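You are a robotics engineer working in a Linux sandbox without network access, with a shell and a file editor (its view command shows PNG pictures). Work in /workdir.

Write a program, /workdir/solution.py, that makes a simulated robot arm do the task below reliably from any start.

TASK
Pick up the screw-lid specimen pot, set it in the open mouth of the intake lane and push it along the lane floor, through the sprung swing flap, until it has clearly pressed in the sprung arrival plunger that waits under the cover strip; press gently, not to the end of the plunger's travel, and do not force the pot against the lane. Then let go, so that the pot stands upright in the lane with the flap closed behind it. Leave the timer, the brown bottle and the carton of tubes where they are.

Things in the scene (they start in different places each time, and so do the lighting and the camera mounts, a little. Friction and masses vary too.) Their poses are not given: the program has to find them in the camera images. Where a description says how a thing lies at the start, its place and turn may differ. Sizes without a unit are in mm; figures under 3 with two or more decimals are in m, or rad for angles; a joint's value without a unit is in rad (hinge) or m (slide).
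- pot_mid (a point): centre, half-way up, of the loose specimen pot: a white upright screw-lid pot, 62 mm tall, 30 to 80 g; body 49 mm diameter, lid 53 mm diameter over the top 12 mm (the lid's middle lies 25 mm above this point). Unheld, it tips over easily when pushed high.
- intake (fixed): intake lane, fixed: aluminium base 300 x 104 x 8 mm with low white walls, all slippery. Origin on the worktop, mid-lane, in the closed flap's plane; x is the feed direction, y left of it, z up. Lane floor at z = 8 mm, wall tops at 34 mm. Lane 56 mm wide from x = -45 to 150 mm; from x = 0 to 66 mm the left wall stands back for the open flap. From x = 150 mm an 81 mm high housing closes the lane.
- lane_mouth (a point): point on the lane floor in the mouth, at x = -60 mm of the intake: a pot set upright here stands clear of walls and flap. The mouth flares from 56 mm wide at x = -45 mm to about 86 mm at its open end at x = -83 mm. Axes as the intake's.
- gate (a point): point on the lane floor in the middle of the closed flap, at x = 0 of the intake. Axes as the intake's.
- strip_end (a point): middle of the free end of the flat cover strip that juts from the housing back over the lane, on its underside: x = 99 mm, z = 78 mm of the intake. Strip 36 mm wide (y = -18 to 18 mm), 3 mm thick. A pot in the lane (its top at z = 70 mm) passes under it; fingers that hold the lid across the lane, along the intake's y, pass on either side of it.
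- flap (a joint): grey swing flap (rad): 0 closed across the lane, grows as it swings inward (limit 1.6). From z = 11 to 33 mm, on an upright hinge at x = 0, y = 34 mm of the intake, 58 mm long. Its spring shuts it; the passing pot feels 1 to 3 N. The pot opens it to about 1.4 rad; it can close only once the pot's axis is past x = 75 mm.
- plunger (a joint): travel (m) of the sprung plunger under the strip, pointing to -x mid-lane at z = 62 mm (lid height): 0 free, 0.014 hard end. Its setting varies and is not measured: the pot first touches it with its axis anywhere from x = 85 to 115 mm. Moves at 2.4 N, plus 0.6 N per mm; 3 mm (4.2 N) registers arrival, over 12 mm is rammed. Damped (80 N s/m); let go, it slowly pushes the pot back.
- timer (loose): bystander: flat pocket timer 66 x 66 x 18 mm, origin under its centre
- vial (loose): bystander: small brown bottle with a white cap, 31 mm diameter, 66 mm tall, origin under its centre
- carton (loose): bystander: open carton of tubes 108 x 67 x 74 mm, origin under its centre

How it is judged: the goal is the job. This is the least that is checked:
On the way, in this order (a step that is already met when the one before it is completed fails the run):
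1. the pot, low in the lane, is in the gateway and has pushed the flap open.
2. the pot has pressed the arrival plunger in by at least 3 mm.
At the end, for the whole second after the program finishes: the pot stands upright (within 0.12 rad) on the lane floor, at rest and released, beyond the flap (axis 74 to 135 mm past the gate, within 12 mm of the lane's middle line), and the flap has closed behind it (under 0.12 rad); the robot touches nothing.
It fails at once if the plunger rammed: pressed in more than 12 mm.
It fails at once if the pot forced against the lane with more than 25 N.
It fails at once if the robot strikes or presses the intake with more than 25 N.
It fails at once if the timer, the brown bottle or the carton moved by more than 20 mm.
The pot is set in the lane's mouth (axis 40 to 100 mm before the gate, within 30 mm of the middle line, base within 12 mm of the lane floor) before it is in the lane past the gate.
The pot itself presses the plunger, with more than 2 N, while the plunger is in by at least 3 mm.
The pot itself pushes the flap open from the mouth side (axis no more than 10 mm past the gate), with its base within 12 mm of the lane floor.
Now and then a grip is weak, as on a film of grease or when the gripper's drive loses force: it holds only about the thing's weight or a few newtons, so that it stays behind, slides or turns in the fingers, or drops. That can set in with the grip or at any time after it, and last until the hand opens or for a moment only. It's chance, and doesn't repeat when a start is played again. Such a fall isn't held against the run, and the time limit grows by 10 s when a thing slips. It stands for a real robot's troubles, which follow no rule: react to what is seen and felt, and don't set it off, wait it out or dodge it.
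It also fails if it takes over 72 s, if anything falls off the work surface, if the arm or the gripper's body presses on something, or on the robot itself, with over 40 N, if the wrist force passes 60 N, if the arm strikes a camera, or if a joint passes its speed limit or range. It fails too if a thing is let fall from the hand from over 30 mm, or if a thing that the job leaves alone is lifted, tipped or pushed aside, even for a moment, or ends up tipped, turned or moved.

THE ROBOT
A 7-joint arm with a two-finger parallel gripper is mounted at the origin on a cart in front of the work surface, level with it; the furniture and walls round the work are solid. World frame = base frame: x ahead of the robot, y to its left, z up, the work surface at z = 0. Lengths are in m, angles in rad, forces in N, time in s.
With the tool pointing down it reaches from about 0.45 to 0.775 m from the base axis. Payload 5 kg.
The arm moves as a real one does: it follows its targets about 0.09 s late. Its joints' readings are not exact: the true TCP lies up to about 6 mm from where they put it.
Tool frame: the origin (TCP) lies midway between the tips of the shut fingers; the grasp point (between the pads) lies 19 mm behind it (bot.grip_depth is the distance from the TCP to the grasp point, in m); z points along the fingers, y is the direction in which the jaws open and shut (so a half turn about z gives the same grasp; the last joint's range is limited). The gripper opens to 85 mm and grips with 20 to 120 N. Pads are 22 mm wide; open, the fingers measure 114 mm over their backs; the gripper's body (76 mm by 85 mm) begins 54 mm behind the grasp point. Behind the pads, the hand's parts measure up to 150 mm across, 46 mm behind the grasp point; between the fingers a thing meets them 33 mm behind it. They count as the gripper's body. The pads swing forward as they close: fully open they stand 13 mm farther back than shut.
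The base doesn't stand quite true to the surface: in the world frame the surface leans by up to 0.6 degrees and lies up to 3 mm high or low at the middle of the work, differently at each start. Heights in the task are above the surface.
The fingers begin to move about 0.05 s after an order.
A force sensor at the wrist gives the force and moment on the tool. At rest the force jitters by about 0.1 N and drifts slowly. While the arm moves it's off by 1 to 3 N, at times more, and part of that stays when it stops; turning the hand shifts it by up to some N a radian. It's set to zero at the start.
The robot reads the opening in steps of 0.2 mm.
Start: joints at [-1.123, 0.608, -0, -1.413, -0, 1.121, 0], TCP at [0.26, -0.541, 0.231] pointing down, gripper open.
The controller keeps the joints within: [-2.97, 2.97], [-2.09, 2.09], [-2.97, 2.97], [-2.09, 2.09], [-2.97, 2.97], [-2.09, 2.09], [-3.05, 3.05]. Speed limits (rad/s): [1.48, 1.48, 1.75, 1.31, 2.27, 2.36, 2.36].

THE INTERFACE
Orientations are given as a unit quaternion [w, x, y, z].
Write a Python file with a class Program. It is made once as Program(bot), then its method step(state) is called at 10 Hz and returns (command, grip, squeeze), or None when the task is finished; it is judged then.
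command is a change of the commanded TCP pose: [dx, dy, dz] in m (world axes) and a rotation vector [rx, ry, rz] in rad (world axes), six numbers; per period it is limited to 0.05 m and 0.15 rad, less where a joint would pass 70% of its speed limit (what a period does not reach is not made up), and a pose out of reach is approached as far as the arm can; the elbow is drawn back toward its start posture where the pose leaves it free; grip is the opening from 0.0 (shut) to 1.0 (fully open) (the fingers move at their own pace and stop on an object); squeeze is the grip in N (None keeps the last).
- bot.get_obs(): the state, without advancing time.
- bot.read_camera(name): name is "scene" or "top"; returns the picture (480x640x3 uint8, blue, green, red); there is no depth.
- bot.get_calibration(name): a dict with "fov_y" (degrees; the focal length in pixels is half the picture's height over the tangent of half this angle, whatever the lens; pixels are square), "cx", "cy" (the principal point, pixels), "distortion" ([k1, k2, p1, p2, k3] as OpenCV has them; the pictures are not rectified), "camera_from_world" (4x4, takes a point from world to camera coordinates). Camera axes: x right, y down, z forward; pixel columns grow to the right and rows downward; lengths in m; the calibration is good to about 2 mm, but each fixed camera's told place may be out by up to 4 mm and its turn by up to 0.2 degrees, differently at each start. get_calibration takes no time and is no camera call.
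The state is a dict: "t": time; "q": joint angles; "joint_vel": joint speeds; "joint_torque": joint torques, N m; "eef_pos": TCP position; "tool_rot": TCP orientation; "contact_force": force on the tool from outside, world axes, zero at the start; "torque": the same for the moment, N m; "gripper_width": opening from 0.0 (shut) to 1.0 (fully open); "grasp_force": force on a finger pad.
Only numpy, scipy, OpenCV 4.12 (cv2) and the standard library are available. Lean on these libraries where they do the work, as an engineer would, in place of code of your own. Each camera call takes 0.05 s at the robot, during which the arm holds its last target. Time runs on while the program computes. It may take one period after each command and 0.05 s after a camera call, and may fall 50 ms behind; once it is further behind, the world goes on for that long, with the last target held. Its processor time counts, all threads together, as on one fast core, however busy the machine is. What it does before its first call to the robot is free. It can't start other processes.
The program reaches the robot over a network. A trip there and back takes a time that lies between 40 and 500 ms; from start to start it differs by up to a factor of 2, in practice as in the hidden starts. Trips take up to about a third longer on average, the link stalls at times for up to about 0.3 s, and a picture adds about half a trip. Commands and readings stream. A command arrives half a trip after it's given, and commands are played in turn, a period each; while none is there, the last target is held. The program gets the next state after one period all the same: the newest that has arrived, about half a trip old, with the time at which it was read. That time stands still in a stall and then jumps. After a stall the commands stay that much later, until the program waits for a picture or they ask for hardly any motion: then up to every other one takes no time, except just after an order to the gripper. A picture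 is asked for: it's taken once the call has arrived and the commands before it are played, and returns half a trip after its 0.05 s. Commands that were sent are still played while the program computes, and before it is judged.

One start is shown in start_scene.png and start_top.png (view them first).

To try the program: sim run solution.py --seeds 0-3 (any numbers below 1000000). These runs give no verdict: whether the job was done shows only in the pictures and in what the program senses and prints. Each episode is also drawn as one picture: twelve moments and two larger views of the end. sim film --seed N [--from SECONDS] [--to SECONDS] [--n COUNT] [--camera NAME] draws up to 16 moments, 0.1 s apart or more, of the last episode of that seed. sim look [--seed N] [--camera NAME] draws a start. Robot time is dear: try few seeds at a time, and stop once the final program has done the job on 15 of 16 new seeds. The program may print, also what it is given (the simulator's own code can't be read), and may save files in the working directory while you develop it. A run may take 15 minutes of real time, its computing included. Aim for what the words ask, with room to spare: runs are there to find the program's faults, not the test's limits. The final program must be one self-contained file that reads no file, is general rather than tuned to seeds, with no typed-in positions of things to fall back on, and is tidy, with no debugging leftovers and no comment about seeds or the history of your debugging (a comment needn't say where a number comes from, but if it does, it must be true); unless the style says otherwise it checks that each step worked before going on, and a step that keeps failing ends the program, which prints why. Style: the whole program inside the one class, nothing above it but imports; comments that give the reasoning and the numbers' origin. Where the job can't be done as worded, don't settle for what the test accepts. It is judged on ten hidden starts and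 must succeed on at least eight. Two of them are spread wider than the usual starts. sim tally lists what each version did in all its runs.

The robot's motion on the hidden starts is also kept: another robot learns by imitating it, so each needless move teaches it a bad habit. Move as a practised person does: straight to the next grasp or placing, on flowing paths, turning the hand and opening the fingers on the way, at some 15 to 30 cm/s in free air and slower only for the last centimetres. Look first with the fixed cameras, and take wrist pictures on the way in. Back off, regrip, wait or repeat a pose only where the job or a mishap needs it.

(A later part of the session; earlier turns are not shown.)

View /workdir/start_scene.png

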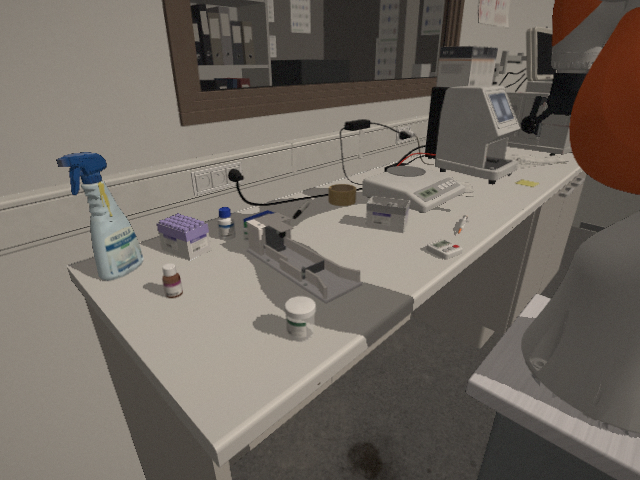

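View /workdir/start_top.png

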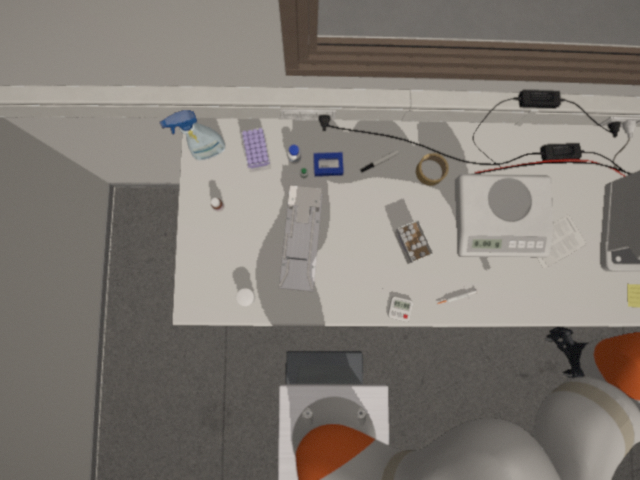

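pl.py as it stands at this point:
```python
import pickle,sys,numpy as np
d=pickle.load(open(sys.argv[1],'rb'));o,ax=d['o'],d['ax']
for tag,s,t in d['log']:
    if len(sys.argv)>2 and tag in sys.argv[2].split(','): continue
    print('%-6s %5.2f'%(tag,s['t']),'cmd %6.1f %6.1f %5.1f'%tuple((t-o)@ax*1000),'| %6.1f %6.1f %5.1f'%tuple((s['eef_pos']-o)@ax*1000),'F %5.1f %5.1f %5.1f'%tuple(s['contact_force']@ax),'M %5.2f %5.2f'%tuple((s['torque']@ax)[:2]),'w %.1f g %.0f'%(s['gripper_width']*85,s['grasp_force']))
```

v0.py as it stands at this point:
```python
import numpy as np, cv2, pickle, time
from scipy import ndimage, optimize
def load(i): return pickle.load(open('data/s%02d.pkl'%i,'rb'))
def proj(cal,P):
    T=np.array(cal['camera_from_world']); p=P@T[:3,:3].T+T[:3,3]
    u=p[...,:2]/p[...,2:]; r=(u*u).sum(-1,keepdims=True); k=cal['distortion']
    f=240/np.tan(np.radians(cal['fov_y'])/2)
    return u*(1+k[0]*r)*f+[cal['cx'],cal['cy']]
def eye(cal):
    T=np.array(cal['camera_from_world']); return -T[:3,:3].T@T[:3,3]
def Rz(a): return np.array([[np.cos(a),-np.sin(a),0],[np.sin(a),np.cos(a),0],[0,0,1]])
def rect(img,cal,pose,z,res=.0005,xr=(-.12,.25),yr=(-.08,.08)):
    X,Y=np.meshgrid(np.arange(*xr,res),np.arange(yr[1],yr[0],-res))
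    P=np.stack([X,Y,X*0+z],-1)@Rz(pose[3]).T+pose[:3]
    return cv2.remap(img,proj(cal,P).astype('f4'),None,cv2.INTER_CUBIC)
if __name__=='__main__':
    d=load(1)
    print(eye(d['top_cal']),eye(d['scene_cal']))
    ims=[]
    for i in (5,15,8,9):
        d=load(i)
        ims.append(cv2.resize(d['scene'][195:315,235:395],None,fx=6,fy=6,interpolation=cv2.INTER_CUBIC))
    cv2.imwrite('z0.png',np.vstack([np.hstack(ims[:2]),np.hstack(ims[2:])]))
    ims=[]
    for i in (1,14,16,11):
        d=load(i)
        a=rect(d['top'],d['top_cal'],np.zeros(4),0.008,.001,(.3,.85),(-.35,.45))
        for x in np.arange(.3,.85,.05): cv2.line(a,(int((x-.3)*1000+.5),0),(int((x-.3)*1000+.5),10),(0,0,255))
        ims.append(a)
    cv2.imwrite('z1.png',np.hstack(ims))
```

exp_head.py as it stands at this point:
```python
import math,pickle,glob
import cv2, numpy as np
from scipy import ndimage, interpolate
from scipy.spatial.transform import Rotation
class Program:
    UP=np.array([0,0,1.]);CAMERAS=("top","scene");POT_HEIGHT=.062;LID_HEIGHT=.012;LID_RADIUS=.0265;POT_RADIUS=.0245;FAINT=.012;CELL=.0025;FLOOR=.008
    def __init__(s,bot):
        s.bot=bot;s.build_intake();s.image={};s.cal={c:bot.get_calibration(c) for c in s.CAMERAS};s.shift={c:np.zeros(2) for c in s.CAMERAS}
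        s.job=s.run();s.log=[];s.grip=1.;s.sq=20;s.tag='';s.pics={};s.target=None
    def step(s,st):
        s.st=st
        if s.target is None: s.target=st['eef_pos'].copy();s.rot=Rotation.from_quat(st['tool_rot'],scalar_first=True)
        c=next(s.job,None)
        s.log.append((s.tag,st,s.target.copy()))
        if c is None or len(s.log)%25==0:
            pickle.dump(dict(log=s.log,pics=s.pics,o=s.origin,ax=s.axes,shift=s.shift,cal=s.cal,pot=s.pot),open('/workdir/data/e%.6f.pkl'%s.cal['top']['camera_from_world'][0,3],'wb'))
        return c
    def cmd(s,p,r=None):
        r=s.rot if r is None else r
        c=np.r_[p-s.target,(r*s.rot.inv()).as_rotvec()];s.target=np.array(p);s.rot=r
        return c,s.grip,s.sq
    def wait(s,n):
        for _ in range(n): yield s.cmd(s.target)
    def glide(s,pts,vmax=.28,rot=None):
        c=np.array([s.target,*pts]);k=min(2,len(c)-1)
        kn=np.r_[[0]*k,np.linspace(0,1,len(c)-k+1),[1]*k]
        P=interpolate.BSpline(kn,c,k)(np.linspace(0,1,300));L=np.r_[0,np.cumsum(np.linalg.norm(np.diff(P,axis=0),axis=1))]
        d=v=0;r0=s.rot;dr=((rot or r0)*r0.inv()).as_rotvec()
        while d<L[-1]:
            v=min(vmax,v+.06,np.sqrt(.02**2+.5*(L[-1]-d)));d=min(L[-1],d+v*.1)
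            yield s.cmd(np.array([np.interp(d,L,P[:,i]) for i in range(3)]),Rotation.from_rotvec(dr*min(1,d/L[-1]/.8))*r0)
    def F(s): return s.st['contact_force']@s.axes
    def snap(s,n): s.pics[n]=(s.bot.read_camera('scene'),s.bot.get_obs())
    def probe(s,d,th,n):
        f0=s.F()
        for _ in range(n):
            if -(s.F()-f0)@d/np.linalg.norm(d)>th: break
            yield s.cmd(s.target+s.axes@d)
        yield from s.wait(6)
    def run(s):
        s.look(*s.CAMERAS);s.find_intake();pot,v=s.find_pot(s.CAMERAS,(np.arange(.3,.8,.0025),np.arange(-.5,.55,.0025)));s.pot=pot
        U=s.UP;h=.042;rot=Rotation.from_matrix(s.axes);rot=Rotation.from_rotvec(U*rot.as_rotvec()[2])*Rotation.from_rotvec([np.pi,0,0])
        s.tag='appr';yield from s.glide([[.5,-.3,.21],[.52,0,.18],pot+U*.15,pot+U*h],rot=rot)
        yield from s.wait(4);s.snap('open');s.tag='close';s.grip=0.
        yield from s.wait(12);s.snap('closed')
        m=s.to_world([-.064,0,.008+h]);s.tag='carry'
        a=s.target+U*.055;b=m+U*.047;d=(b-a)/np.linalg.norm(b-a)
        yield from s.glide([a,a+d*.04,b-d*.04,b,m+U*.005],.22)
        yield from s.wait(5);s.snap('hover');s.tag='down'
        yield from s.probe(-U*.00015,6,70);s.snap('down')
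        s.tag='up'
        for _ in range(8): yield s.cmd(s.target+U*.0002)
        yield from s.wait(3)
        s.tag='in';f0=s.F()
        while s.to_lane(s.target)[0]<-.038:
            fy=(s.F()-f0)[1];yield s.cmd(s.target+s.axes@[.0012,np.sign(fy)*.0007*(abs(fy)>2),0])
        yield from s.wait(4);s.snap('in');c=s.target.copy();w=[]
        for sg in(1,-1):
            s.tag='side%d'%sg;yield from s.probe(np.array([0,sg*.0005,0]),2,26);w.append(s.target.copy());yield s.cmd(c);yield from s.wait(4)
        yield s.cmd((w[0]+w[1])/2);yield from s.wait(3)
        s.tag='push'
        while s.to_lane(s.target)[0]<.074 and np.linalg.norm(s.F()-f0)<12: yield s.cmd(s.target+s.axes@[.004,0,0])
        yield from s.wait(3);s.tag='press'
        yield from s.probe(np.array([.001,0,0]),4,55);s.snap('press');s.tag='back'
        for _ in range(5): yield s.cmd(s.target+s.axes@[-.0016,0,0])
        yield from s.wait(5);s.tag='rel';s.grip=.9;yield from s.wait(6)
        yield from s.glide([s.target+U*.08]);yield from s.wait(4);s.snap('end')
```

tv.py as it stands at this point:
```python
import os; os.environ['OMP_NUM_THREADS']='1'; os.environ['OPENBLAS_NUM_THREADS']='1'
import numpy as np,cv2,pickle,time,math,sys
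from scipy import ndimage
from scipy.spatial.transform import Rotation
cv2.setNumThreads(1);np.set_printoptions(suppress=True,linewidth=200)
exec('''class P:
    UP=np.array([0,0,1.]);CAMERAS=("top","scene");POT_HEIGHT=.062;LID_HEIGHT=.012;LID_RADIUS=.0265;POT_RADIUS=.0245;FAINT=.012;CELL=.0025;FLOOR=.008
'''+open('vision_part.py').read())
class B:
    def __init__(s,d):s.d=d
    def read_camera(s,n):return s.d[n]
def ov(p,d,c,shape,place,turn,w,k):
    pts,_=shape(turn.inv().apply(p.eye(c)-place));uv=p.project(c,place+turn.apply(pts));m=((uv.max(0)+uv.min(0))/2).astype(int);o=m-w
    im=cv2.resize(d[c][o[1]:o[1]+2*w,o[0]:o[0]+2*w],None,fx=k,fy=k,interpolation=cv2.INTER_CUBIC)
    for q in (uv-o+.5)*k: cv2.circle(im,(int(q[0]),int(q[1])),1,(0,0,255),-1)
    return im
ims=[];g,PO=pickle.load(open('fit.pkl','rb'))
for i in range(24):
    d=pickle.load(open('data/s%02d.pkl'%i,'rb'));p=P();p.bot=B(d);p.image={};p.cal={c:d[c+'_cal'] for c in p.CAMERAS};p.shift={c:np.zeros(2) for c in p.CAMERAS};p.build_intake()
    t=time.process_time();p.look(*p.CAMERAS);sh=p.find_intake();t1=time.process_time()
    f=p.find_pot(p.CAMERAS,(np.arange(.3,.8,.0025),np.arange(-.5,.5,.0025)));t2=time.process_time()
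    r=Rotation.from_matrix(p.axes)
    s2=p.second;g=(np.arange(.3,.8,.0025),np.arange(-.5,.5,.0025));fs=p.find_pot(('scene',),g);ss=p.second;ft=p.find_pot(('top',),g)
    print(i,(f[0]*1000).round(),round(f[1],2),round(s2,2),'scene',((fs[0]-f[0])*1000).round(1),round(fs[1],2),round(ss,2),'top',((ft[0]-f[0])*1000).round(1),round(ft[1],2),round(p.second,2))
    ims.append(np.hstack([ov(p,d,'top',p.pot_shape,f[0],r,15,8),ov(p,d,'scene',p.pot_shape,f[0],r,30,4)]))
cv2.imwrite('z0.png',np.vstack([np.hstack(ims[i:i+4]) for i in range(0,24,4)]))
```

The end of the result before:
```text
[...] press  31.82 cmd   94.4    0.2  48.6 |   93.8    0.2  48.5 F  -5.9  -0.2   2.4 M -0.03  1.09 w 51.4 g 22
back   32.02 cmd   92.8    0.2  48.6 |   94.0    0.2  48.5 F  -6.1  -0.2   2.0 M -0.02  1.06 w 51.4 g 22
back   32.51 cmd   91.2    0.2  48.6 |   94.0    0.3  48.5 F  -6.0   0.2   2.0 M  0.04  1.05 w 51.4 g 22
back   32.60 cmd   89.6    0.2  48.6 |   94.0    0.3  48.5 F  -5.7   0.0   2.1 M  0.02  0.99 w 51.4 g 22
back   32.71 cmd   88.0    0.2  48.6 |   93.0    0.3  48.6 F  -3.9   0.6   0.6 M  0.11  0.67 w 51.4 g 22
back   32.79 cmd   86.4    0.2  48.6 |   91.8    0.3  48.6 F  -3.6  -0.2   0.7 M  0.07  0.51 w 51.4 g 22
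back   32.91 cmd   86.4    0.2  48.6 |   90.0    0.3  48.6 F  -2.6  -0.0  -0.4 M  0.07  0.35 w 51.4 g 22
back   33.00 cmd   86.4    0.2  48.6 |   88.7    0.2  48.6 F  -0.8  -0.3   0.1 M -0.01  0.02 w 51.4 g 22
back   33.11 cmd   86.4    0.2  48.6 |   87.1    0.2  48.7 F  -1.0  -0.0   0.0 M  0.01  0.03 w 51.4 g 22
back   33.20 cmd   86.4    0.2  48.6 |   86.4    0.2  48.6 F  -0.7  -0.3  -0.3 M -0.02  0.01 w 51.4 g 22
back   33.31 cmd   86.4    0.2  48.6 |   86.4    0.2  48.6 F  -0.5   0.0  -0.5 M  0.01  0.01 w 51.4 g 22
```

```bash
cd /workdir; python3 pl.py data/e0.071626.pkl appr,carry,rel,back,close,push| awk '$1!="down" || $11>1.5' | cut -c1-105 | awk '($1!="press" || NR%3==0)' | head -120 | tail -112 | awk 'NR<14||NR%2==0'; cp data/e0.071626.pkl data/old1.pkl; cp data/e0.078747.pkl data/old0.pkl
python3 - <<'E'
s=open('exp_head.py').read()
a=s.index("        yield from s.wait(5);s.snap('hover')");b=s.index("        s.tag='rel'") if "        s.tag='rel'" in s else len(s)
s=s[:a]+"""        yield from s.wait(3);s.snap('hover');s.tag='ease';w=s.st['gripper_width']
        for k in range(-2,12):
            s.grip=w+k*.15/85;s.tag='e%.2f'%(s.grip*85);yield from s.wait(3)
        s.snap('eased');s.tag='regrip';s.grip=0.;yield from s.wait(7);s.sq=50;s.tag='firm';yield from s.wait(7);s.snap('firm')
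"""
open('exp2.py','w').write(s+open('vision_part.py').read())
import pickle,cv2,numpy as np
sys=__import__('sys');rows=[]
from v0 import proj
for i in range(3):
    d=pickle.load(open('data/old%d.pkl'%i,'rb'));r=[]
    for k in('open','closed','hover','in','press','end'):
        im,st=d['pics'][k];p=st['eef_pos'].copy();p[2]=.05 if k!='hover' else p[2];o=proj(d['cal']['scene'],p).astype(int)-40
        r.append(cv2.resize(im[o[1]:o[1]+80,o[0]:o[0]+80],None,fx=4,fy=4,interpolation=cv2.INTER_CUBIC))
    rows.append(np.hstack(r))
cv2.imwrite('z0.png',np.vstack(rows))
E
sim run exp2.py --seeds 1;  python3 pl.py data/e0.071626.pkl appr,carry,close
```

View /workdir/z0.png

```text
down   10.19 cmd  -64.0    0.0  53.6 |  -64.0    0.0  54.0 F   0.6   1.1  -0.2 M  0.02  0.01 w 51.4 g 21
down   10.29 cmd  -64.0    0.0  53.5 |  -64.0    0.0  53.9 F   0.7   0.7  -0.2 M  0.01 -0.01 w 51.4 g 21
down   10.38 cmd  -64.0    0.0  53.3 |  -64.0    0.0  53.8 F   0.6   0.7  -0.1 M  0.01 -0.00 w 51.4 g 21
down   10.48 cmd  -64.0    0.0  53.2 |  -64.0    0.0  53.6 F   0.5   0.8   0.0 M -0.01  0.01 w 51.4 g 21
down   10.58 cmd  -64.0    0.0  53.0 |  -64.0    0.0  53.5 F   0.6   0.8  -0.2 M  0.01 -0.03 w 51.4 g 21
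down   10.68 cmd  -64.0    0.0  52.9 |  -64.0    0.0  53.3 F   0.4   0.7  -0.3 M  0.02  0.01 w 51.4 g 21
down   10.78 cmd  -64.0    0.0  52.7 |  -64.0    0.0  53.2 F   0.8   1.1  -0.4 M -0.00 -0.01 w 51.4 g 21
down   10.89 cmd  -64.0    0.0  52.6 |  -64.0    0.0  53.0 F   0.7   1.0  -0.2 M -0.00 -0.01 w 51.4 g 21
down   10.99 cmd  -64.0    0.0  52.4 |  -64.0    0.0  52.9 F   1.0   0.6  -0.4 M -0.00 -0.00 w 51.4 g 21
down   11.09 cmd  -64.0    0.0  52.3 |  -64.0    0.0  52.7 F   0.7   0.7  -0.4 M  0.00 -0.01 w 51.4 g 21
down   11.18 cmd  -64.0    0.0  52.1 |  -64.0    0.0  52.6 F   0.8   0.8  -0.3 M  0.01 -0.01 w 51.4 g 21
down   11.29 cmd  -64.0    0.0  52.0 |  -64.0    0.0  52.4 F   0.9   0.5  -0.3 M -0.01  0.00 w 51.4 g 21
down   11.39 cmd  -64.0    0.0  51.8 |  -64.0    0.0  52.3 F   1.0   0.6  -0.4 M  0.01 -0.00 w 51.4 g 21
down   11.49 cmd  -64.0    0.0  51.7 |  -64.0    0.0  52.1 F   0.8   0.6  -0.5 M -0.00 -0.01 w 51.4 g 21
down   11.68 cmd  -64.0    0.0  51.4 |  -64.0    0.0  51.8 F   0.7   0.3  -0.5 M -0.01 -0.01 w 51.4 g 21
down   11.88 cmd  -64.0    0.0  51.1 |  -64.0    0.0  51.5 F   0.6   0.6  -0.5 M -0.00 -0.00 w 51.4 g 21
down   12.09 cmd  -64.0    0.0  50.8 |  -64.0    0.0  51.2 F   0.8   0.3  -0.3 M  0.01 -0.01 w 51.4 g 21
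down   12.28 cmd  -64.0    0.0  50.5 |  -64.0    0.0  50.9 F   0.7   0.5  -0.4 M  0.01 -0.02 w 51.4 g 21
down   12.48 cmd  -64.0    0.0  50.2 |  -64.0    0.0  50.6 F   0.3   0.6  -0.0 M  0.01 -0.03 w 51.4 g 21
down   12.69 cmd  -64.0    0.0  49.9 |  -64.0    0.0  50.3 F   0.4   1.0   0.3 M  0.00  0.00 w 51.4 g 21
down   12.88 cmd  -64.0    0.0  49.6 |  -64.0    0.0  50.0 F   0.6   0.7  -0.0 M  0.00  0.00 w 51.4 g 21
down   13.09 cmd  -64.0    0.0  49.4 |  -64.0    0.0  49.8 F  -0.9   1.3   8.4 M  0.11  0.31 w 51.4 g 22
down   13.29 cmd  -64.0    0.0  49.4 |  -64.0   -0.0  49.7 F  -3.3   1.8  18.5 M  0.21  0.76 w 51.4 g 22
down   13.48 cmd  -64.0    0.0  49.4 |  -64.0   -0.0  49.7 F  -3.3   1.5  18.3 M  0.20  0.74 w 51.4 g 22
up     13.69 cmd  -64.0    0.0  49.6 |  -64.0   -0.0  49.7 F  -3.2   1.7  18.4 M  0.19  0.74 w 51.4 g 22
up     14.09 cmd  -64.0    0.0  50.0 |  -64.0   -0.0  49.7 F  -2.3   1.3  14.0 M  0.13  0.53 w 51.4 g 22
up     14.29 cmd  -64.0    0.0  50.4 |  -64.0    0.0  49.9 F   0.7   1.2   0.1 M -0.00 -0.01 w 51.4 g 21
up     14.49 cmd  -64.0    0.0  50.8 |  -64.0    0.0  50.3 F   0.4   0.9   0.1 M -0.00  0.00 w 51.4 g 21
up     14.69 cmd  -64.0    0.0  51.0 |  -64.0    0.0  50.7 F   0.4   0.7  -0.5 M  0.01 -0.01 w 51.4 g 21
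up     14.89 cmd  -64.0    0.0  51.0 |  -64.0    0.0  51.0 F   0.6   1.0  -0.6 M -0.01 -0.01 w 51.4 g 21
in     15.09 cmd  -61.6    0.0  51.0 |  -64.0    0.0  51.0 F   0.4   0.9  -0.2 M -0.01 -0.01 w 51.4 g 21
in     15.29 cmd  -59.2    0.0  51.0 |  -62.6    0.0  51.0 F   0.4   1.0  -0.7 M  0.00 -0.00 w 51.4 g 21
in     15.49 cmd  -56.8    0.0  51.0 |  -60.2    0.0  51.0 F   0.5   0.5  -0.4 M -0.00  0.01 w 51.4 g 21
in     15.68 cmd  -54.4    0.0  51.0 |  -57.9    0.0  51.0 F   0.3   1.1  -0.8 M  0.01 -0.00 w 51.4 g 21
in     15.89 cmd  -52.0    0.0  51.0 |  -55.4    0.0  51.0 F   0.0   1.0  -0.9 M  0.01  0.01 w 51.4 g 21
in     16.08 cmd  -49.6    0.0  51.0 |  -53.1    0.0  51.0 F   0.1   0.4  -0.5 M  0.02  0.01 w 51.4 g 21
in     16.29 cmd  -47.2   -0.7  51.0 |  -50.7   -0.1  51.0 F  -1.1  -2.4  -0.1 M -0.81  0.38 w 51.4 g 21
in     16.48 cmd  -44.8   -2.1  51.0 |  -48.4   -0.5  51.0 F  -1.8  -4.5  -0.4 M -1.17  0.43 w 51.4 g 21
in     16.69 cmd  -42.4   -2.1  51.0 |  -45.8   -1.5  51.0 F   0.4   0.7  -0.0 M  0.00 -0.00 w 51.4 g 21
in     16.88 cmd  -40.0   -2.1  51.0 |  -43.5   -2.1  51.0 F   0.4   0.6  -0.5 M  0.00  0.01 w 51.4 g 21
in     17.09 cmd  -37.6   -2.1  51.0 |  -41.0   -2.1  51.0 F   0.3   0.7  -0.6 M  0.01 -0.02 w 51.4 g 21
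in     17.28 cmd  -37.6   -2.1  51.0 |  -38.7   -2.1  51.0 F   0.7   0.8  -0.2 M  0.01 -0.00 w 51.4 g 21
in     17.49 cmd  -37.6   -2.1  51.0 |  -37.6   -2.1  51.0 F   0.8   0.7  -0.6 M  0.01 -0.00 w 51.4 g 21
side1  17.89 cmd  -37.6   -1.1  51.0 |  -37.6   -2.1  51.0 F   0.4   0.8  -0.4 M  0.02  0.01 w 51.4 g 21
side1  18.08 cmd  -37.6   -0.1  51.0 |  -37.6   -1.5  51.0 F   0.6   0.6  -0.6 M  0.01  0.00 w 51.4 g 21
side1  18.29 cmd  -37.6   -0.1  51.0 |  -37.6   -0.8  51.1 F   0.2  -6.1   0.0 M -1.54  0.07 w 51.4 g 21
side1  18.49 cmd  -37.6   -0.1  51.0 |  -37.5   -0.7  51.1 F  -0.1  -8.3   0.2 M -2.12  0.08 w 51.4 g 21
side1  18.68 cmd  -37.6   -0.1  51.0 |  -37.5   -0.7  51.1 F   0.2  -8.4   0.2 M -2.14  0.08 w 51.4 g 21
side1  18.88 cmd  -37.6   -2.1  51.0 |  -37.5   -0.7  51.1 F   0.1  -8.5  -0.0 M -2.14  0.09 w 51.4 g 21
side1  19.08 cmd  -37.6   -2.1  51.0 |  -37.6   -1.9  51.0 F   0.4   0.1  -0.5 M  0.01  0.00 w 51.4 g 21
side-1 19.29 cmd  -37.6   -2.6  51.0 |  -37.6   -2.1  51.0 F   0.6   0.5  -0.7 M  0.00  0.00 w 51.4 g 21
side-1 19.48 cmd  -37.6   -3.6  51.0 |  -37.7   -2.2  51.0 F   0.5   0.2  -0.7 M -0.01 -0.02 w 51.4 g 21
side-1 19.69 cmd  -37.6   -4.6  51.0 |  -37.6   -3.2  51.0 F   0.1   0.4  -0.1 M -0.00  0.01 w 51.4 g 21
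side-1 19.89 cmd  -37.6   -5.6  51.0 |  -37.6   -4.2  51.0 F   0.4   0.8  -0.8 M -0.01  0.01 w 51.4 g 21
side-1 20.09 cmd  -37.6   -6.6  51.0 |  -37.6   -5.2  51.0 F   0.5   0.8  -0.9 M -0.01 -0.01 w 51.4 g 21
side-1 20.28 cmd  -37.6   -7.6  51.0 |  -37.6   -6.1  51.0 F   0.2   0.8  -0.7 M  0.01 -0.01 w 51.4 g 21
side-1 20.48 cmd  -37.6   -8.6  51.0 |  -37.6   -7.1  51.0 F   0.5   0.7  -0.9 M  0.00  0.01 w 51.4 g 21
side-1 20.68 cmd  -37.6   -9.6  51.0 |  -37.6   -8.1  51.0 F   0.5   1.6   0.2 M  0.31 -0.00 w 51.4 g 21
side-1 20.88 cmd  -37.6   -9.6  51.0 |  -37.7   -8.5  51.0 F   0.4  11.5   1.9 M  2.61 -0.02 w 51.4 g 22
side-1 21.09 cmd  -37.6   -9.6  51.0 |  -37.7   -8.6  51.0 F   0.6  14.8   2.1 M  3.33 -0.05 w 51.4 g 22
side-1 21.28 cmd  -37.6   -9.6  51.0 |  -37.8   -8.6  51.0 F   0.7  14.8   2.5 M  3.39 -0.04 w 51.4 g 22
side-1 21.49 cmd  -37.6   -2.1  51.0 |  -37.8   -8.6  51.0 F   0.6  15.0   2.4 M  3.39 -0.06 w 51.4 g 22
side-1 21.68 cmd  -37.6   -2.1  51.0 |  -37.6   -2.8  51.0 F   0.7   1.8   0.0 M  0.06 -0.01 w 51.4 g 22
seed 1: ran (16.42 s, 0.2 s of it while the program computed)
  peaks (forces smoothed over 0.04 s; joint_speed as a share of its limit): {'wrist_N': 6.98, 'joint_speed': 0.4}
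seed 1 drawn, picture: /workdir/pics/film_30_1.png
1 run
e-0.30  8.88 cmd  -64.0    0.0  55.0 |  -64.0    0.0  55.0 F   0.4   0.8   0.2 M -0.01 -0.01 w 0.0 g 0
e-0.30  9.18 cmd  -64.0    0.0  55.0 |  -64.0    0.0  55.0 F   0.6   0.7   0.3 M  0.02  0.01 w 0.0 g 0
e-0.30  9.28 cmd  -64.0    0.0  55.0 |  -64.0    0.0  55.0 F   0.4   0.9   0.1 M  0.02 -0.02 w 0.0 g 0
e-0.15  9.38 cmd  -64.0    0.0  55.0 |  -64.0    0.0  55.0 F   0.2   0.4   0.3 M -0.00 -0.01 w 0.0 g 0
e-0.15  9.47 cmd  -64.0    0.0  55.0 |  -64.0    0.0  55.0 F   0.5   0.8   0.4 M  0.00  0.00 w 0.0 g 0
e-0.15  9.57 cmd  -64.0    0.0  55.0 |  -64.0    0.0  55.0 F   0.4   0.8   0.3 M  0.00  0.00 w 0.0 g 0
e0.00   9.68 cmd  -64.0    0.0  55.0 |  -64.0    0.0  55.0 F   0.3   1.0   0.1 M  0.00 -0.03 w 0.0 g 0
e0.00   9.78 cmd  -64.0    0.0  55.0 |  -64.0    0.0  55.0 F   0.7   0.7   0.0 M  0.01 -0.02 w 0.0 g 0
e0.00   9.88 cmd  -64.0    0.0  55.0 |  -64.0    0.0  55.0 F   0.5   0.8   0.3 M -0.00 -0.02 w 0.0 g 0
e0.15   9.98 cmd  -64.0    0.0  55.0 |  -64.0    0.0  55.0 F   0.6   1.1   0.3 M -0.00 -0.01 w 0.0 g 0
e0.15  10.08 cmd  -64.0    0.0  55.0 |  -64.0    0.0  55.0 F   0.6   0.8   0.4 M  0.02 -0.02 w 0.0 g 0
e0.15  10.18 cmd  -64.0    0.0  55.0 |  -64.0    0.0  55.0 F   0.5   1.0   0.3 M  0.01 -0.01 w 0.2 g 0
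e0.30  10.28 cmd  -64.0    0.0  55.0 |  -64.0    0.0  55.0 F   0.4   0.9  -0.1 M  0.01  0.00 w 0.2 g 0
e0.30  10.38 cmd  -64.0    0.0  55.0 |  -64.0    0.0  55.0 F   0.5   1.0   0.2 M -0.00  0.01 w 0.2 g 0
e0.30  10.47 cmd  -64.0    0.0  55.0 |  -64.0    0.0  55.0 F   0.4   0.9   0.1 M -0.00  0.00 w 0.2 g 0
e0.45  10.57 cmd  -64.0    0.0  55.0 |  -64.0    0.0  55.0 F   0.3   0.8   0.3 M  0.01  0.01 w 0.2 g 0
e0.45  10.68 cmd  -64.0    0.0  55.0 |  -64.0    0.0  55.0 F   0.4   0.9   0.2 M  0.02 -0.00 w 0.2 g 0
e0.45  10.78 cmd  -64.0    0.0  55.0 |  -64.0    0.0  55.0 F   0.5   0.7  -0.0 M  0.01 -0.01 w 0.4 g 0
e0.60  10.88 cmd  -64.0    0.0  55.0 |  -64.0    0.0  55.0 F   0.7   0.6   0.4 M  0.01 -0.01 w 0.4 g 0
e0.60  10.98 cmd  -64.0    0.0  55.0 |  -64.0    0.0  55.0 F   0.5   0.8   0.2 M  0.00 -0.00 w 0.4 g 0
e0.60  11.08 cmd  -64.0    0.0  55.0 |  -64.0    0.0  55.0 F   0.3   1.0   0.6 M -0.01 -0.01 w 0.6 g 0
e0.75  11.18 cmd  -64.0    0.0  55.0 |  -64.0    0.0  55.0 F   0.5   0.7   0.2 M  0.01 -0.01 w 0.6 g 0
e0.75  11.28 cmd  -64.0    0.0  55.0 |  -64.0    0.0  55.0 F   0.6   0.6   0.3 M  0.02 -0.02 w 0.6 g 0
e0.75  11.38 cmd  -64.0    0.0  55.0 |  -64.0    0.0  55.0 F   0.8   0.7   0.3 M  0.02  0.00 w 0.8 g 0
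e0.90  11.48 cmd  -64.0    0.0  55.0 |  -64.0    0.0  55.0 F   0.5   0.7   0.4 M -0.00  0.00 w 0.8 g 0
e0.90  11.57 cmd  -64.0    0.0  55.0 |  -64.0    0.0  55.0 F   0.6   0.6   0.2 M  0.00 -0.01 w 0.8 g 0
e0.90  11.68 cmd  -64.0    0.0  55.0 |  -64.0    0.0  55.0 F   0.7   0.6   0.3 M -0.00 -0.02 w 0.8 g 0
e1.05  11.78 cmd  -64.0    0.0  55.0 |  -64.0    0.0  55.0 F   0.5   0.6   0.0 M  0.01 -0.02 w 0.8 g 0
e1.05  11.88 cmd  -64.0    0.0  55.0 |  -64.0    0.0  55.0 F   0.6   0.8   0.2 M  0.00 -0.00 w 0.8 g 0
e1.05  11.97 cmd  -64.0    0.0  55.0 |  -64.0    0.0  55.0 F   0.3   0.9   0.1 M  0.01  0.00 w 1.0 g 0
e1.20  12.08 cmd  -64.0    0.0  55.0 |  -64.0    0.0  55.0 F   0.5   0.5   0.1 M -0.00 -0.01 w 1.0 g 0
e1.20  12.18 cmd  -64.0    0.0  55.0 |  -64.0    0.0  55.0 F   0.5   0.7   0.1 M  0.01 -0.03 w 1.0 g 0
e1.20  12.28 cmd  -64.0    0.0  55.0 |  -64.0    0.0  55.0 F   0.5   0.6   0.1 M -0.01 -0.00 w 1.2 g 0
e1.35  12.38 cmd  -64.0    0.0  55.0 |  -64.0    0.0  55.0 F   0.5   0.6   0.1 M  0.01  0.00 w 1.2 g 0
e1.35  12.47 cmd  -64.0    0.0  55.0 |  -64.0    0.0  55.0 F   0.5   0.8   0.3 M  0.00 -0.02 w 1.2 g 0
e1.35  12.58 cmd  -64.0    0.0  55.0 |  -64.0    0.0  55.0 F   0.6   0.8  -0.1 M -0.00 -0.01 w 1.4 g 0
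e1.50  12.68 cmd  -64.0    0.0  55.0 |  -64.0    0.0  55.0 F   0.6   0.7   0.2 M -0.02 -0.02 w 1.4 g 0
e1.50  12.78 cmd  -64.0    0.0  55.0 |  -64.0    0.0  55.0 F   0.5   0.9   0.3 M -0.00 -0.01 w 1.4 g 0
e1.50  12.88 cmd  -64.0    0.0  55.0 |  -64.0    0.0  55.0 F   0.6   1.0   0.2 M -0.00 -0.00 w 1.4 g 0
e1.65  12.97 cmd  -64.0    0.0  55.0 |  -64.0    0.0  55.0 F   0.6   0.6   0.1 M -0.02 -0.02 w 1.4 g 0
e1.65  13.08 cmd  -64.0    0.0  55.0 |  -64.0    0.0  55.0 F   0.4   0.8   0.4 M -0.02 -0.01 w 1.4 g 0
e1.65  13.18 cmd  -64.0    0.0  55.0 |  -64.0    0.0  55.0 F   0.6   0.8   0.2 M  0.01 -0.00 w 1.6 g 0
regrip 13.28 cmd  -64.0    0.0  55.0 |  -64.0    0.0  55.0 F   0.6   0.8   0.3 M  0.02 -0.02 w 1.6 g 0
regrip 13.58 cmd  -64.0    0.0  55.0 |  -64.0    0.0  55.0 F   0.2   0.8   0.3 M -0.01  0.00 w 1.6 g 0
regrip 13.68 cmd  -64.0    0.0  55.0 |  -64.0    0.0  55.0 F   0.7   0.8   0.1 M  0.02 -0.02 w 0.0 g 0
regrip 13.78 cmd  -64.0    0.0  55.0 |  -64.0    0.0  55.0 F   0.6   1.0   0.2 M  0.00 -0.02 w 0.0 g 0
regrip 13.88 cmd  -64.0    0.0  55.0 |  -64.0    0.0  55.0 F   0.5   0.7   0.3 M -0.00 -0.01 w 0.0 g 0
regrip 13.98 cmd  -64.0    0.0  55.0 |  -64.0    0.0  55.0 F   0.6   0.8   0.5 M  0.00 -0.03 w 0.0 g 0
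regrip 14.08 cmd  -64.0    0.0  55.0 |  -64.0    0.0  55.0 F   0.6   0.9   0.4 M  0.01 -0.02 w 0.0 g 0
firm   14.18 cmd  -64.0    0.0  55.0 |  -64.0    0.0  55.0 F   0.7   0.5   0.5 M  0.00  0.00 w 0.0 g 0
firm   14.28 cmd  -64.0    0.0  55.0 |  -64.0    0.0  55.0 F   0.5   1.0   0.2 M -0.01 -0.00 w 0.0 g 0
firm   14.38 cmd  -64.0    0.0  55.0 |  -64.0    0.0  55.0 F   0.3   0.7   0.2 M -0.00 -0.00 w 0.0 g 0
firm   14.48 cmd  -64.0    0.0  55.0 |  -64.0    0.0  55.0 F   0.4   1.0   0.1 M -0.01 -0.00 w 0.0 g 0
firm   14.57 cmd  -64.0    0.0  55.0 |  -64.0    0.0  55.0 F   0.6   0.8   0.3 M  0.02 -0.03 w 0.0 g 0
firm   14.68 cmd  -64.0    0.0  55.0 |  -64.0    0.0  55.0 F   0.4   0.8   0.3 M  0.00 -0.01 w 0.0 g 0
firm   14.78 cmd  -64.0    0.0  55.0 |  -64.0    0.0  55.0 F   0.5   0.7   0.5 M  0.01 -0.01 w 0.0 g 0
firm   14.88 cmd  -64.0    0.0  55.0 |  -64.0    0.0  55.0 F   0.6   0.8   0.2 M -0.01 -0.01 w 0.0 g 0
```

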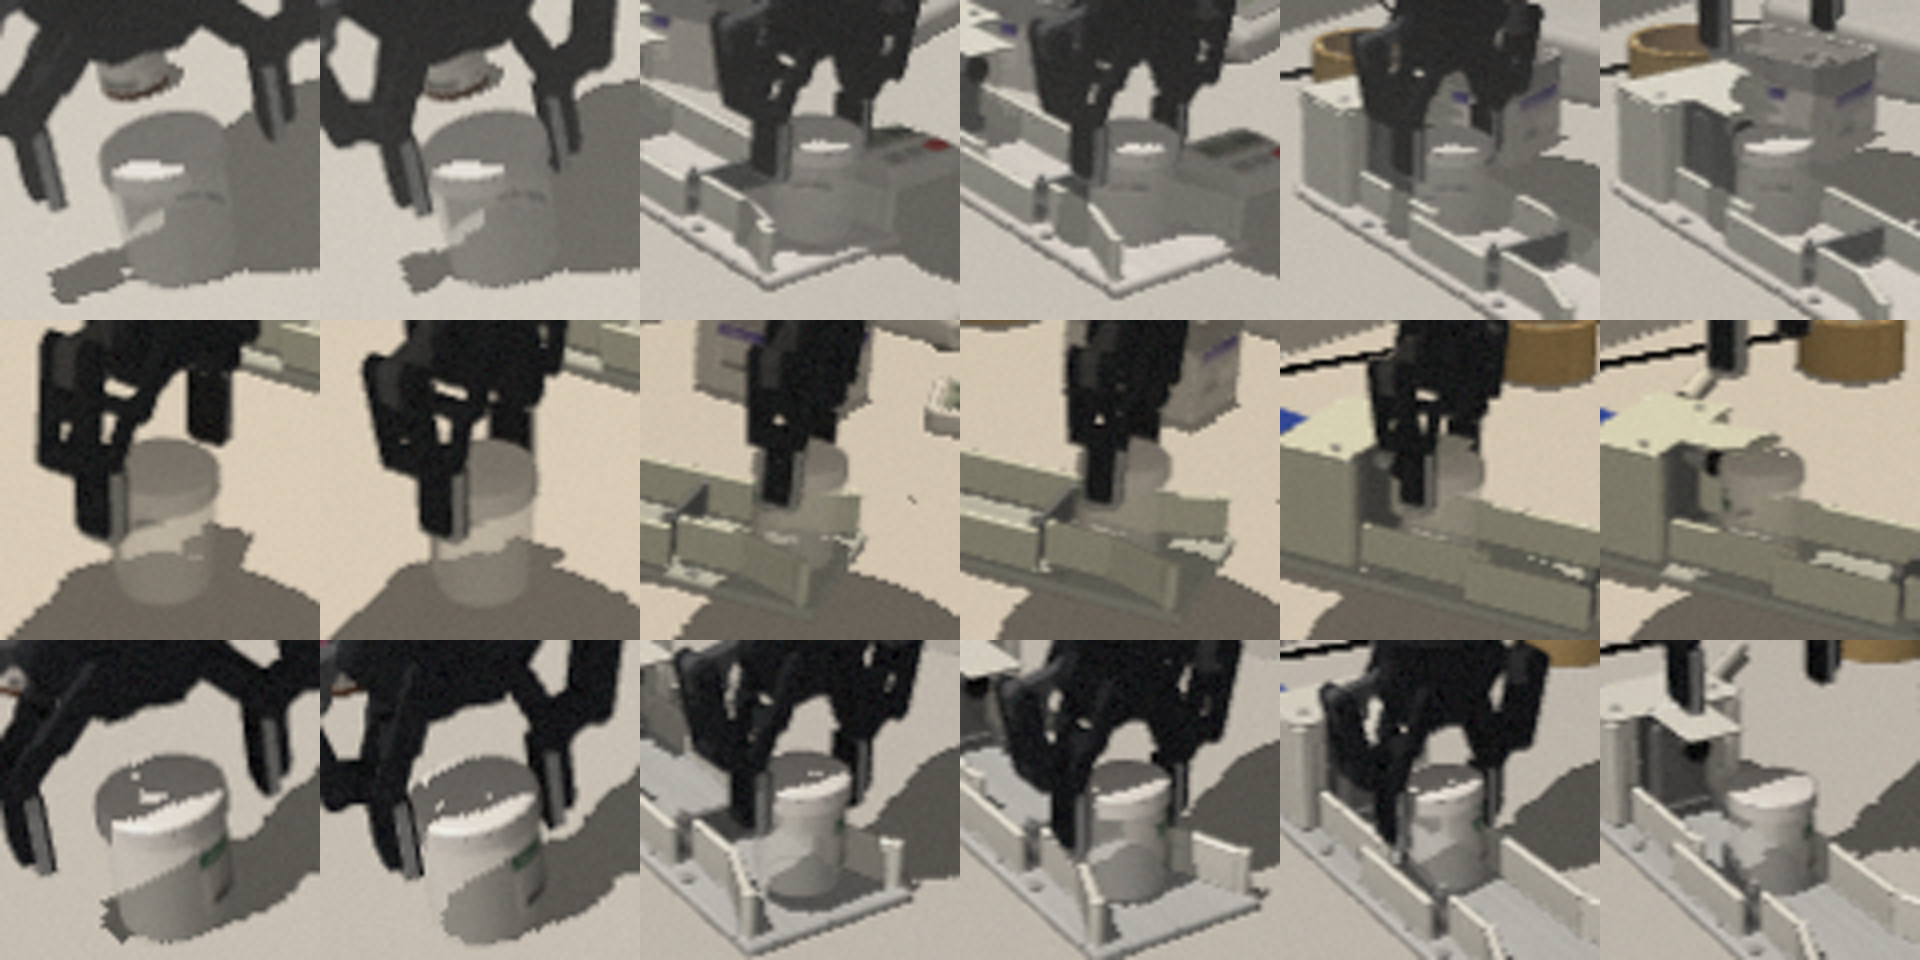

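```bash
cd /workdir; python3 pl.py data/e0.071626.pkl appr | head -36; sim film --seed 1 --from 5 --to 9 --n 16; sim run exp2.py --seeds 3;  python3 pl.py $(ls -t data/e*|head -1) appr,carry,close | awk 'NR%3==0'
```

View /workdir/pics/film_30_1.png

```text
close   4.93 cmd   28.6  241.9  41.1 |   28.6  241.9  41.1 F   0.5   1.0   0.3 M -0.00 -0.00 w 85.1 g 0
close   5.28 cmd   28.6  241.9  41.1 |   28.6  242.0  41.2 F   0.8   0.9   0.5 M -0.00 -0.00 w 85.1 g 0
close   5.38 cmd   28.6  241.9  41.1 |   28.6  241.9  41.1 F   0.4   0.9  -0.0 M  0.02 -0.02 w 79.6 g 0
close   5.47 cmd   28.6  241.9  41.1 |   28.6  241.9  41.1 F   0.4   1.1   0.4 M  0.01  0.00 w 67.1 g 0
close   5.57 cmd   28.6  241.9  41.1 |   28.6  241.9  41.1 F   0.7   1.1   0.8 M  0.02 -0.02 w 52.6 g 0
close   5.67 cmd   28.6  241.9  41.1 |   28.6  241.9  41.3 F  -1.5   0.5   7.0 M -0.09  0.31 w 51.6 g 20
close   5.78 cmd   28.6  241.9  41.1 |   28.7  241.9  41.2 F  -0.3   1.1  -0.2 M -0.02  0.03 w 51.4 g 21
close   5.87 cmd   28.6  241.9  41.1 |   28.6  241.9  41.1 F   0.6   0.9  -0.1 M  0.00 -0.02 w 52.0 g 4
close   5.97 cmd   28.6  241.9  41.1 |   28.6  241.9  41.1 F   0.1   1.0   0.2 M  0.02  0.00 w 52.2 g 2
close   6.08 cmd   28.6  241.9  41.1 |   28.6  241.9  41.1 F   0.0   1.0   0.3 M  0.02  0.02 w 52.2 g 2
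close   6.17 cmd   28.6  241.9  41.1 |   28.6  241.9  41.1 F  -0.0   0.8   0.0 M  0.02 -0.01 w 52.2 g 2
close   6.28 cmd   28.6  241.9  41.1 |   28.6  241.9  41.1 F   0.1   1.0   0.3 M  0.01 -0.01 w 52.2 g 2
carry   6.38 cmd   28.6  241.9  47.1 |   28.6  241.9  41.1 F   0.0   1.2   0.2 M  0.03 -0.01 w 52.2 g 2
carry   6.67 cmd   28.3  241.4  59.1 |   28.6  242.0  41.1 F  -0.0   1.0   0.5 M  0.02  0.01 w 52.2 g 2
carry   6.77 cmd   27.3  239.0  76.9 |   28.5  241.9  43.0 F   0.3   0.5  -0.6 M  0.00 -0.01 w 52.2 g 2
carry   6.88 cmd   23.2  228.5  95.0 |   28.3  241.7  51.3 F   0.9   0.8  -0.9 M  0.02 -0.01 w 52.2 g 2
carry   6.97 cmd   15.4  208.1  96.3 |   27.9  240.5  65.1 F   0.1   1.6  -0.3 M  0.01 -0.00 w 50.6 g 0
carry   7.08 cmd    7.5  187.6  96.3 |   25.9  235.2  82.7 F   0.9   2.2   0.7 M  0.07 -0.02 w 35.1 g 0
carry   7.17 cmd   -0.3  167.0  96.4 |   21.0  221.5  94.4 F   0.7   2.7   1.6 M  0.07 -0.04 w 19.2 g 0
carry   7.27 cmd   -8.2  146.5  96.5 |   13.9  203.3  96.2 F   0.5   0.0   0.1 M  0.02 -0.01 w 4.5 g 0
carry   7.38 cmd  -16.1  125.9  96.6 |    5.8  182.4  96.4 F   0.2   1.3   0.2 M  0.03 -0.04 w 0.0 g 0
carry   7.47 cmd  -23.9  105.4  96.6 |   -1.3  163.9  96.4 F   1.0   0.2   1.1 M  0.01 -0.01 w 0.0 g 0
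carry   7.58 cmd  -31.8   84.9  96.7 |   -9.8  141.6  96.5 F   0.2   0.7   0.0 M -0.01 -0.01 w 0.0 g 0
carry   7.67 cmd  -39.6   64.3  96.8 |  -17.7  121.1  96.6 F   0.5  -0.2   0.1 M  0.01  0.00 w 0.0 g 0
carry   7.77 cmd  -47.5   43.8  96.8 |  -24.9  102.2  96.7 F   0.3   0.2   0.9 M -0.01 -0.02 w 0.0 g 0
carry   7.87 cmd  -54.6   25.2  96.9 |  -32.8   81.7  96.7 F   0.2   1.1  -0.3 M -0.00  0.01 w 0.0 g 0
carry   7.97 cmd  -60.5    9.8  93.6 |  -41.3   59.4  96.8 F   1.1   1.2   0.5 M -0.02  0.02 w 0.0 g 0
carry   8.07 cmd  -63.0    3.0  81.4 |  -48.9   39.5  96.9 F  -0.0   1.6   0.4 M -0.01 -0.01 w 0.0 g 0
carry   8.18 cmd  -63.8    0.8  69.9 |  -55.7   21.8  95.9 F   0.3   0.4   0.8 M -0.04  0.01 w 0.0 g 0
carry   8.28 cmd  -64.0    0.2  61.1 |  -60.5    8.8  90.0 F  -0.3  -0.3   1.6 M -0.06  0.02 w 0.0 g 0
carry   8.36 cmd  -64.0    0.0  55.2 |  -62.7    3.4  80.7 F  -0.4  -0.3  -0.1 M -0.04  0.00 w 0.0 g 0
carry   8.47 cmd  -64.0    0.0  55.0 |  -63.8    0.8  68.1 F   0.8   0.6  -0.7 M -0.01  0.02 w 0.0 g 0
carry   8.57 cmd  -64.0    0.0  55.0 |  -64.0    0.2  60.0 F   0.6   0.6  -0.8 M  0.01  0.00 w 0.0 g 0
carry   8.68 cmd  -64.0    0.0  55.0 |  -64.1    0.1  55.7 F   0.2   0.7  -0.8 M  0.02  0.00 w 0.0 g 0
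carry   8.78 cmd  -64.0    0.0  55.0 |  -64.1    0.0  55.0 F   0.4   0.9  -0.3 M  0.01  0.00 w 0.0 g 0
e-0.30  8.88 cmd  -64.0    0.0  55.0 |  -64.0    0.0  55.0 F   0.4   0.8   0.2 M -0.01 -0.01 w 0.0 g 0
picture: /workdir/pics/part_0_1.png
seed 3: ran (17.47 s, 0.23 s of it while the program computed)
  peaks (forces smoothed over 0.04 s; joint_speed as a share of its limit): {'wrist_N': 19.98, 'joint_speed': 0.4}
seed 3 drawn, picture: /workdir/pics/film_31_3.png
1 run
e51.12 10.26 cmd  -64.0    0.0  55.0 |  -64.0    0.0  55.0 F  -0.3  -0.4  -0.7 M  0.01  0.01 w 51.4 g 21
e51.27 10.56 cmd  -64.0    0.0  55.0 |  -64.0    0.0  55.0 F  -0.3   0.0  -1.0 M  0.00  0.02 w 51.4 g 21
e51.42 10.86 cmd  -64.0    0.0  55.0 |  -64.0    0.0  55.0 F  -0.1  -0.2  -1.1 M  0.01  0.00 w 51.4 g 21
e51.57 11.08 cmd  -64.0    0.0  55.0 |  -64.0    0.0  55.0 F  -0.0  -0.1  -1.1 M  0.00  0.01 w 51.4 g 21
e51.72 11.45 cmd  -64.0    0.0  55.0 |  -64.0    0.0  55.0 F  -0.3   0.2  -1.0 M  0.02  0.01 w 51.6 g 17
e51.87 11.76 cmd  -64.0    0.0  55.0 |  -64.0    0.0  55.0 F  -0.4  -0.1  -1.1 M -0.01 -0.00 w 51.8 g 13
e52.02 12.05 cmd  -64.0    0.0  55.0 |  -64.0    0.0  55.0 F  -0.3  -0.3  -1.1 M -0.01 -0.02 w 51.8 g 9
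e52.17 12.35 cmd  -64.0    0.0  55.0 |  -64.0    0.0  55.0 F  -0.2  -0.0  -1.0 M  0.00  0.01 w 52.0 g 6
e52.32 12.65 cmd  -64.0    0.0  55.0 |  -64.0    0.0  55.0 F  -0.3  -0.1  -1.2 M  0.00 -0.01 w 52.2 g 3
e52.47 12.96 cmd  -64.0    0.0  55.0 |  -64.0    0.0  55.0 F  -0.3  -0.1  -0.6 M  0.00  0.02 w 52.2 g 0
e52.62 13.26 cmd  -64.0    0.0  55.0 |  -64.0    0.0  55.0 F  -0.5  -0.1  -0.5 M  0.01  0.01 w 52.4 g 0
e52.77 13.55 cmd  -64.0    0.0  55.0 |  -64.0    0.0  55.0 F  -0.3   0.0  -0.1 M  0.00 -0.01 w 52.6 g 0
e52.92 13.86 cmd  -64.0    0.0  55.0 |  -64.0    0.0  55.0 F  -0.3  -0.2  -0.3 M  0.01  0.01 w 52.8 g 0
e53.07 14.16 cmd  -64.0    0.0  55.0 |  -64.0    0.0  55.0 F  -0.3   0.0  -0.2 M  0.00 -0.00 w 52.8 g 0
regrip 14.72 cmd  -64.0    0.0  55.0 |  -63.9    0.0  55.1 F  -2.7   0.7  10.1 M  0.11  0.48 w 51.4 g 19
regrip 15.03 cmd  -64.0    0.0  55.0 |  -63.9    0.0  55.1 F  -2.2   0.5   8.1 M  0.07  0.36 w 51.4 g 19
firm   15.32 cmd  -64.0    0.0  55.0 |  -63.9    0.0  55.1 F  -2.1   0.5   8.2 M  0.08  0.36 w 51.4 g 19
firm   15.62 cmd  -64.0    0.0  55.0 |  -63.8   -0.0  55.3 F  -3.7   0.6  19.6 M  0.13  0.77 w 50.4 g 48
firm   15.93 cmd  -64.0    0.0  55.0 |  -63.8   -0.0  55.3 F  -3.6   0.6  19.2 M  0.14  0.75 w 50.4 g 48
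Exception ignored on flushing sys.stdout:
BrokenPipeError: [Errno 32] Broken pipe
```

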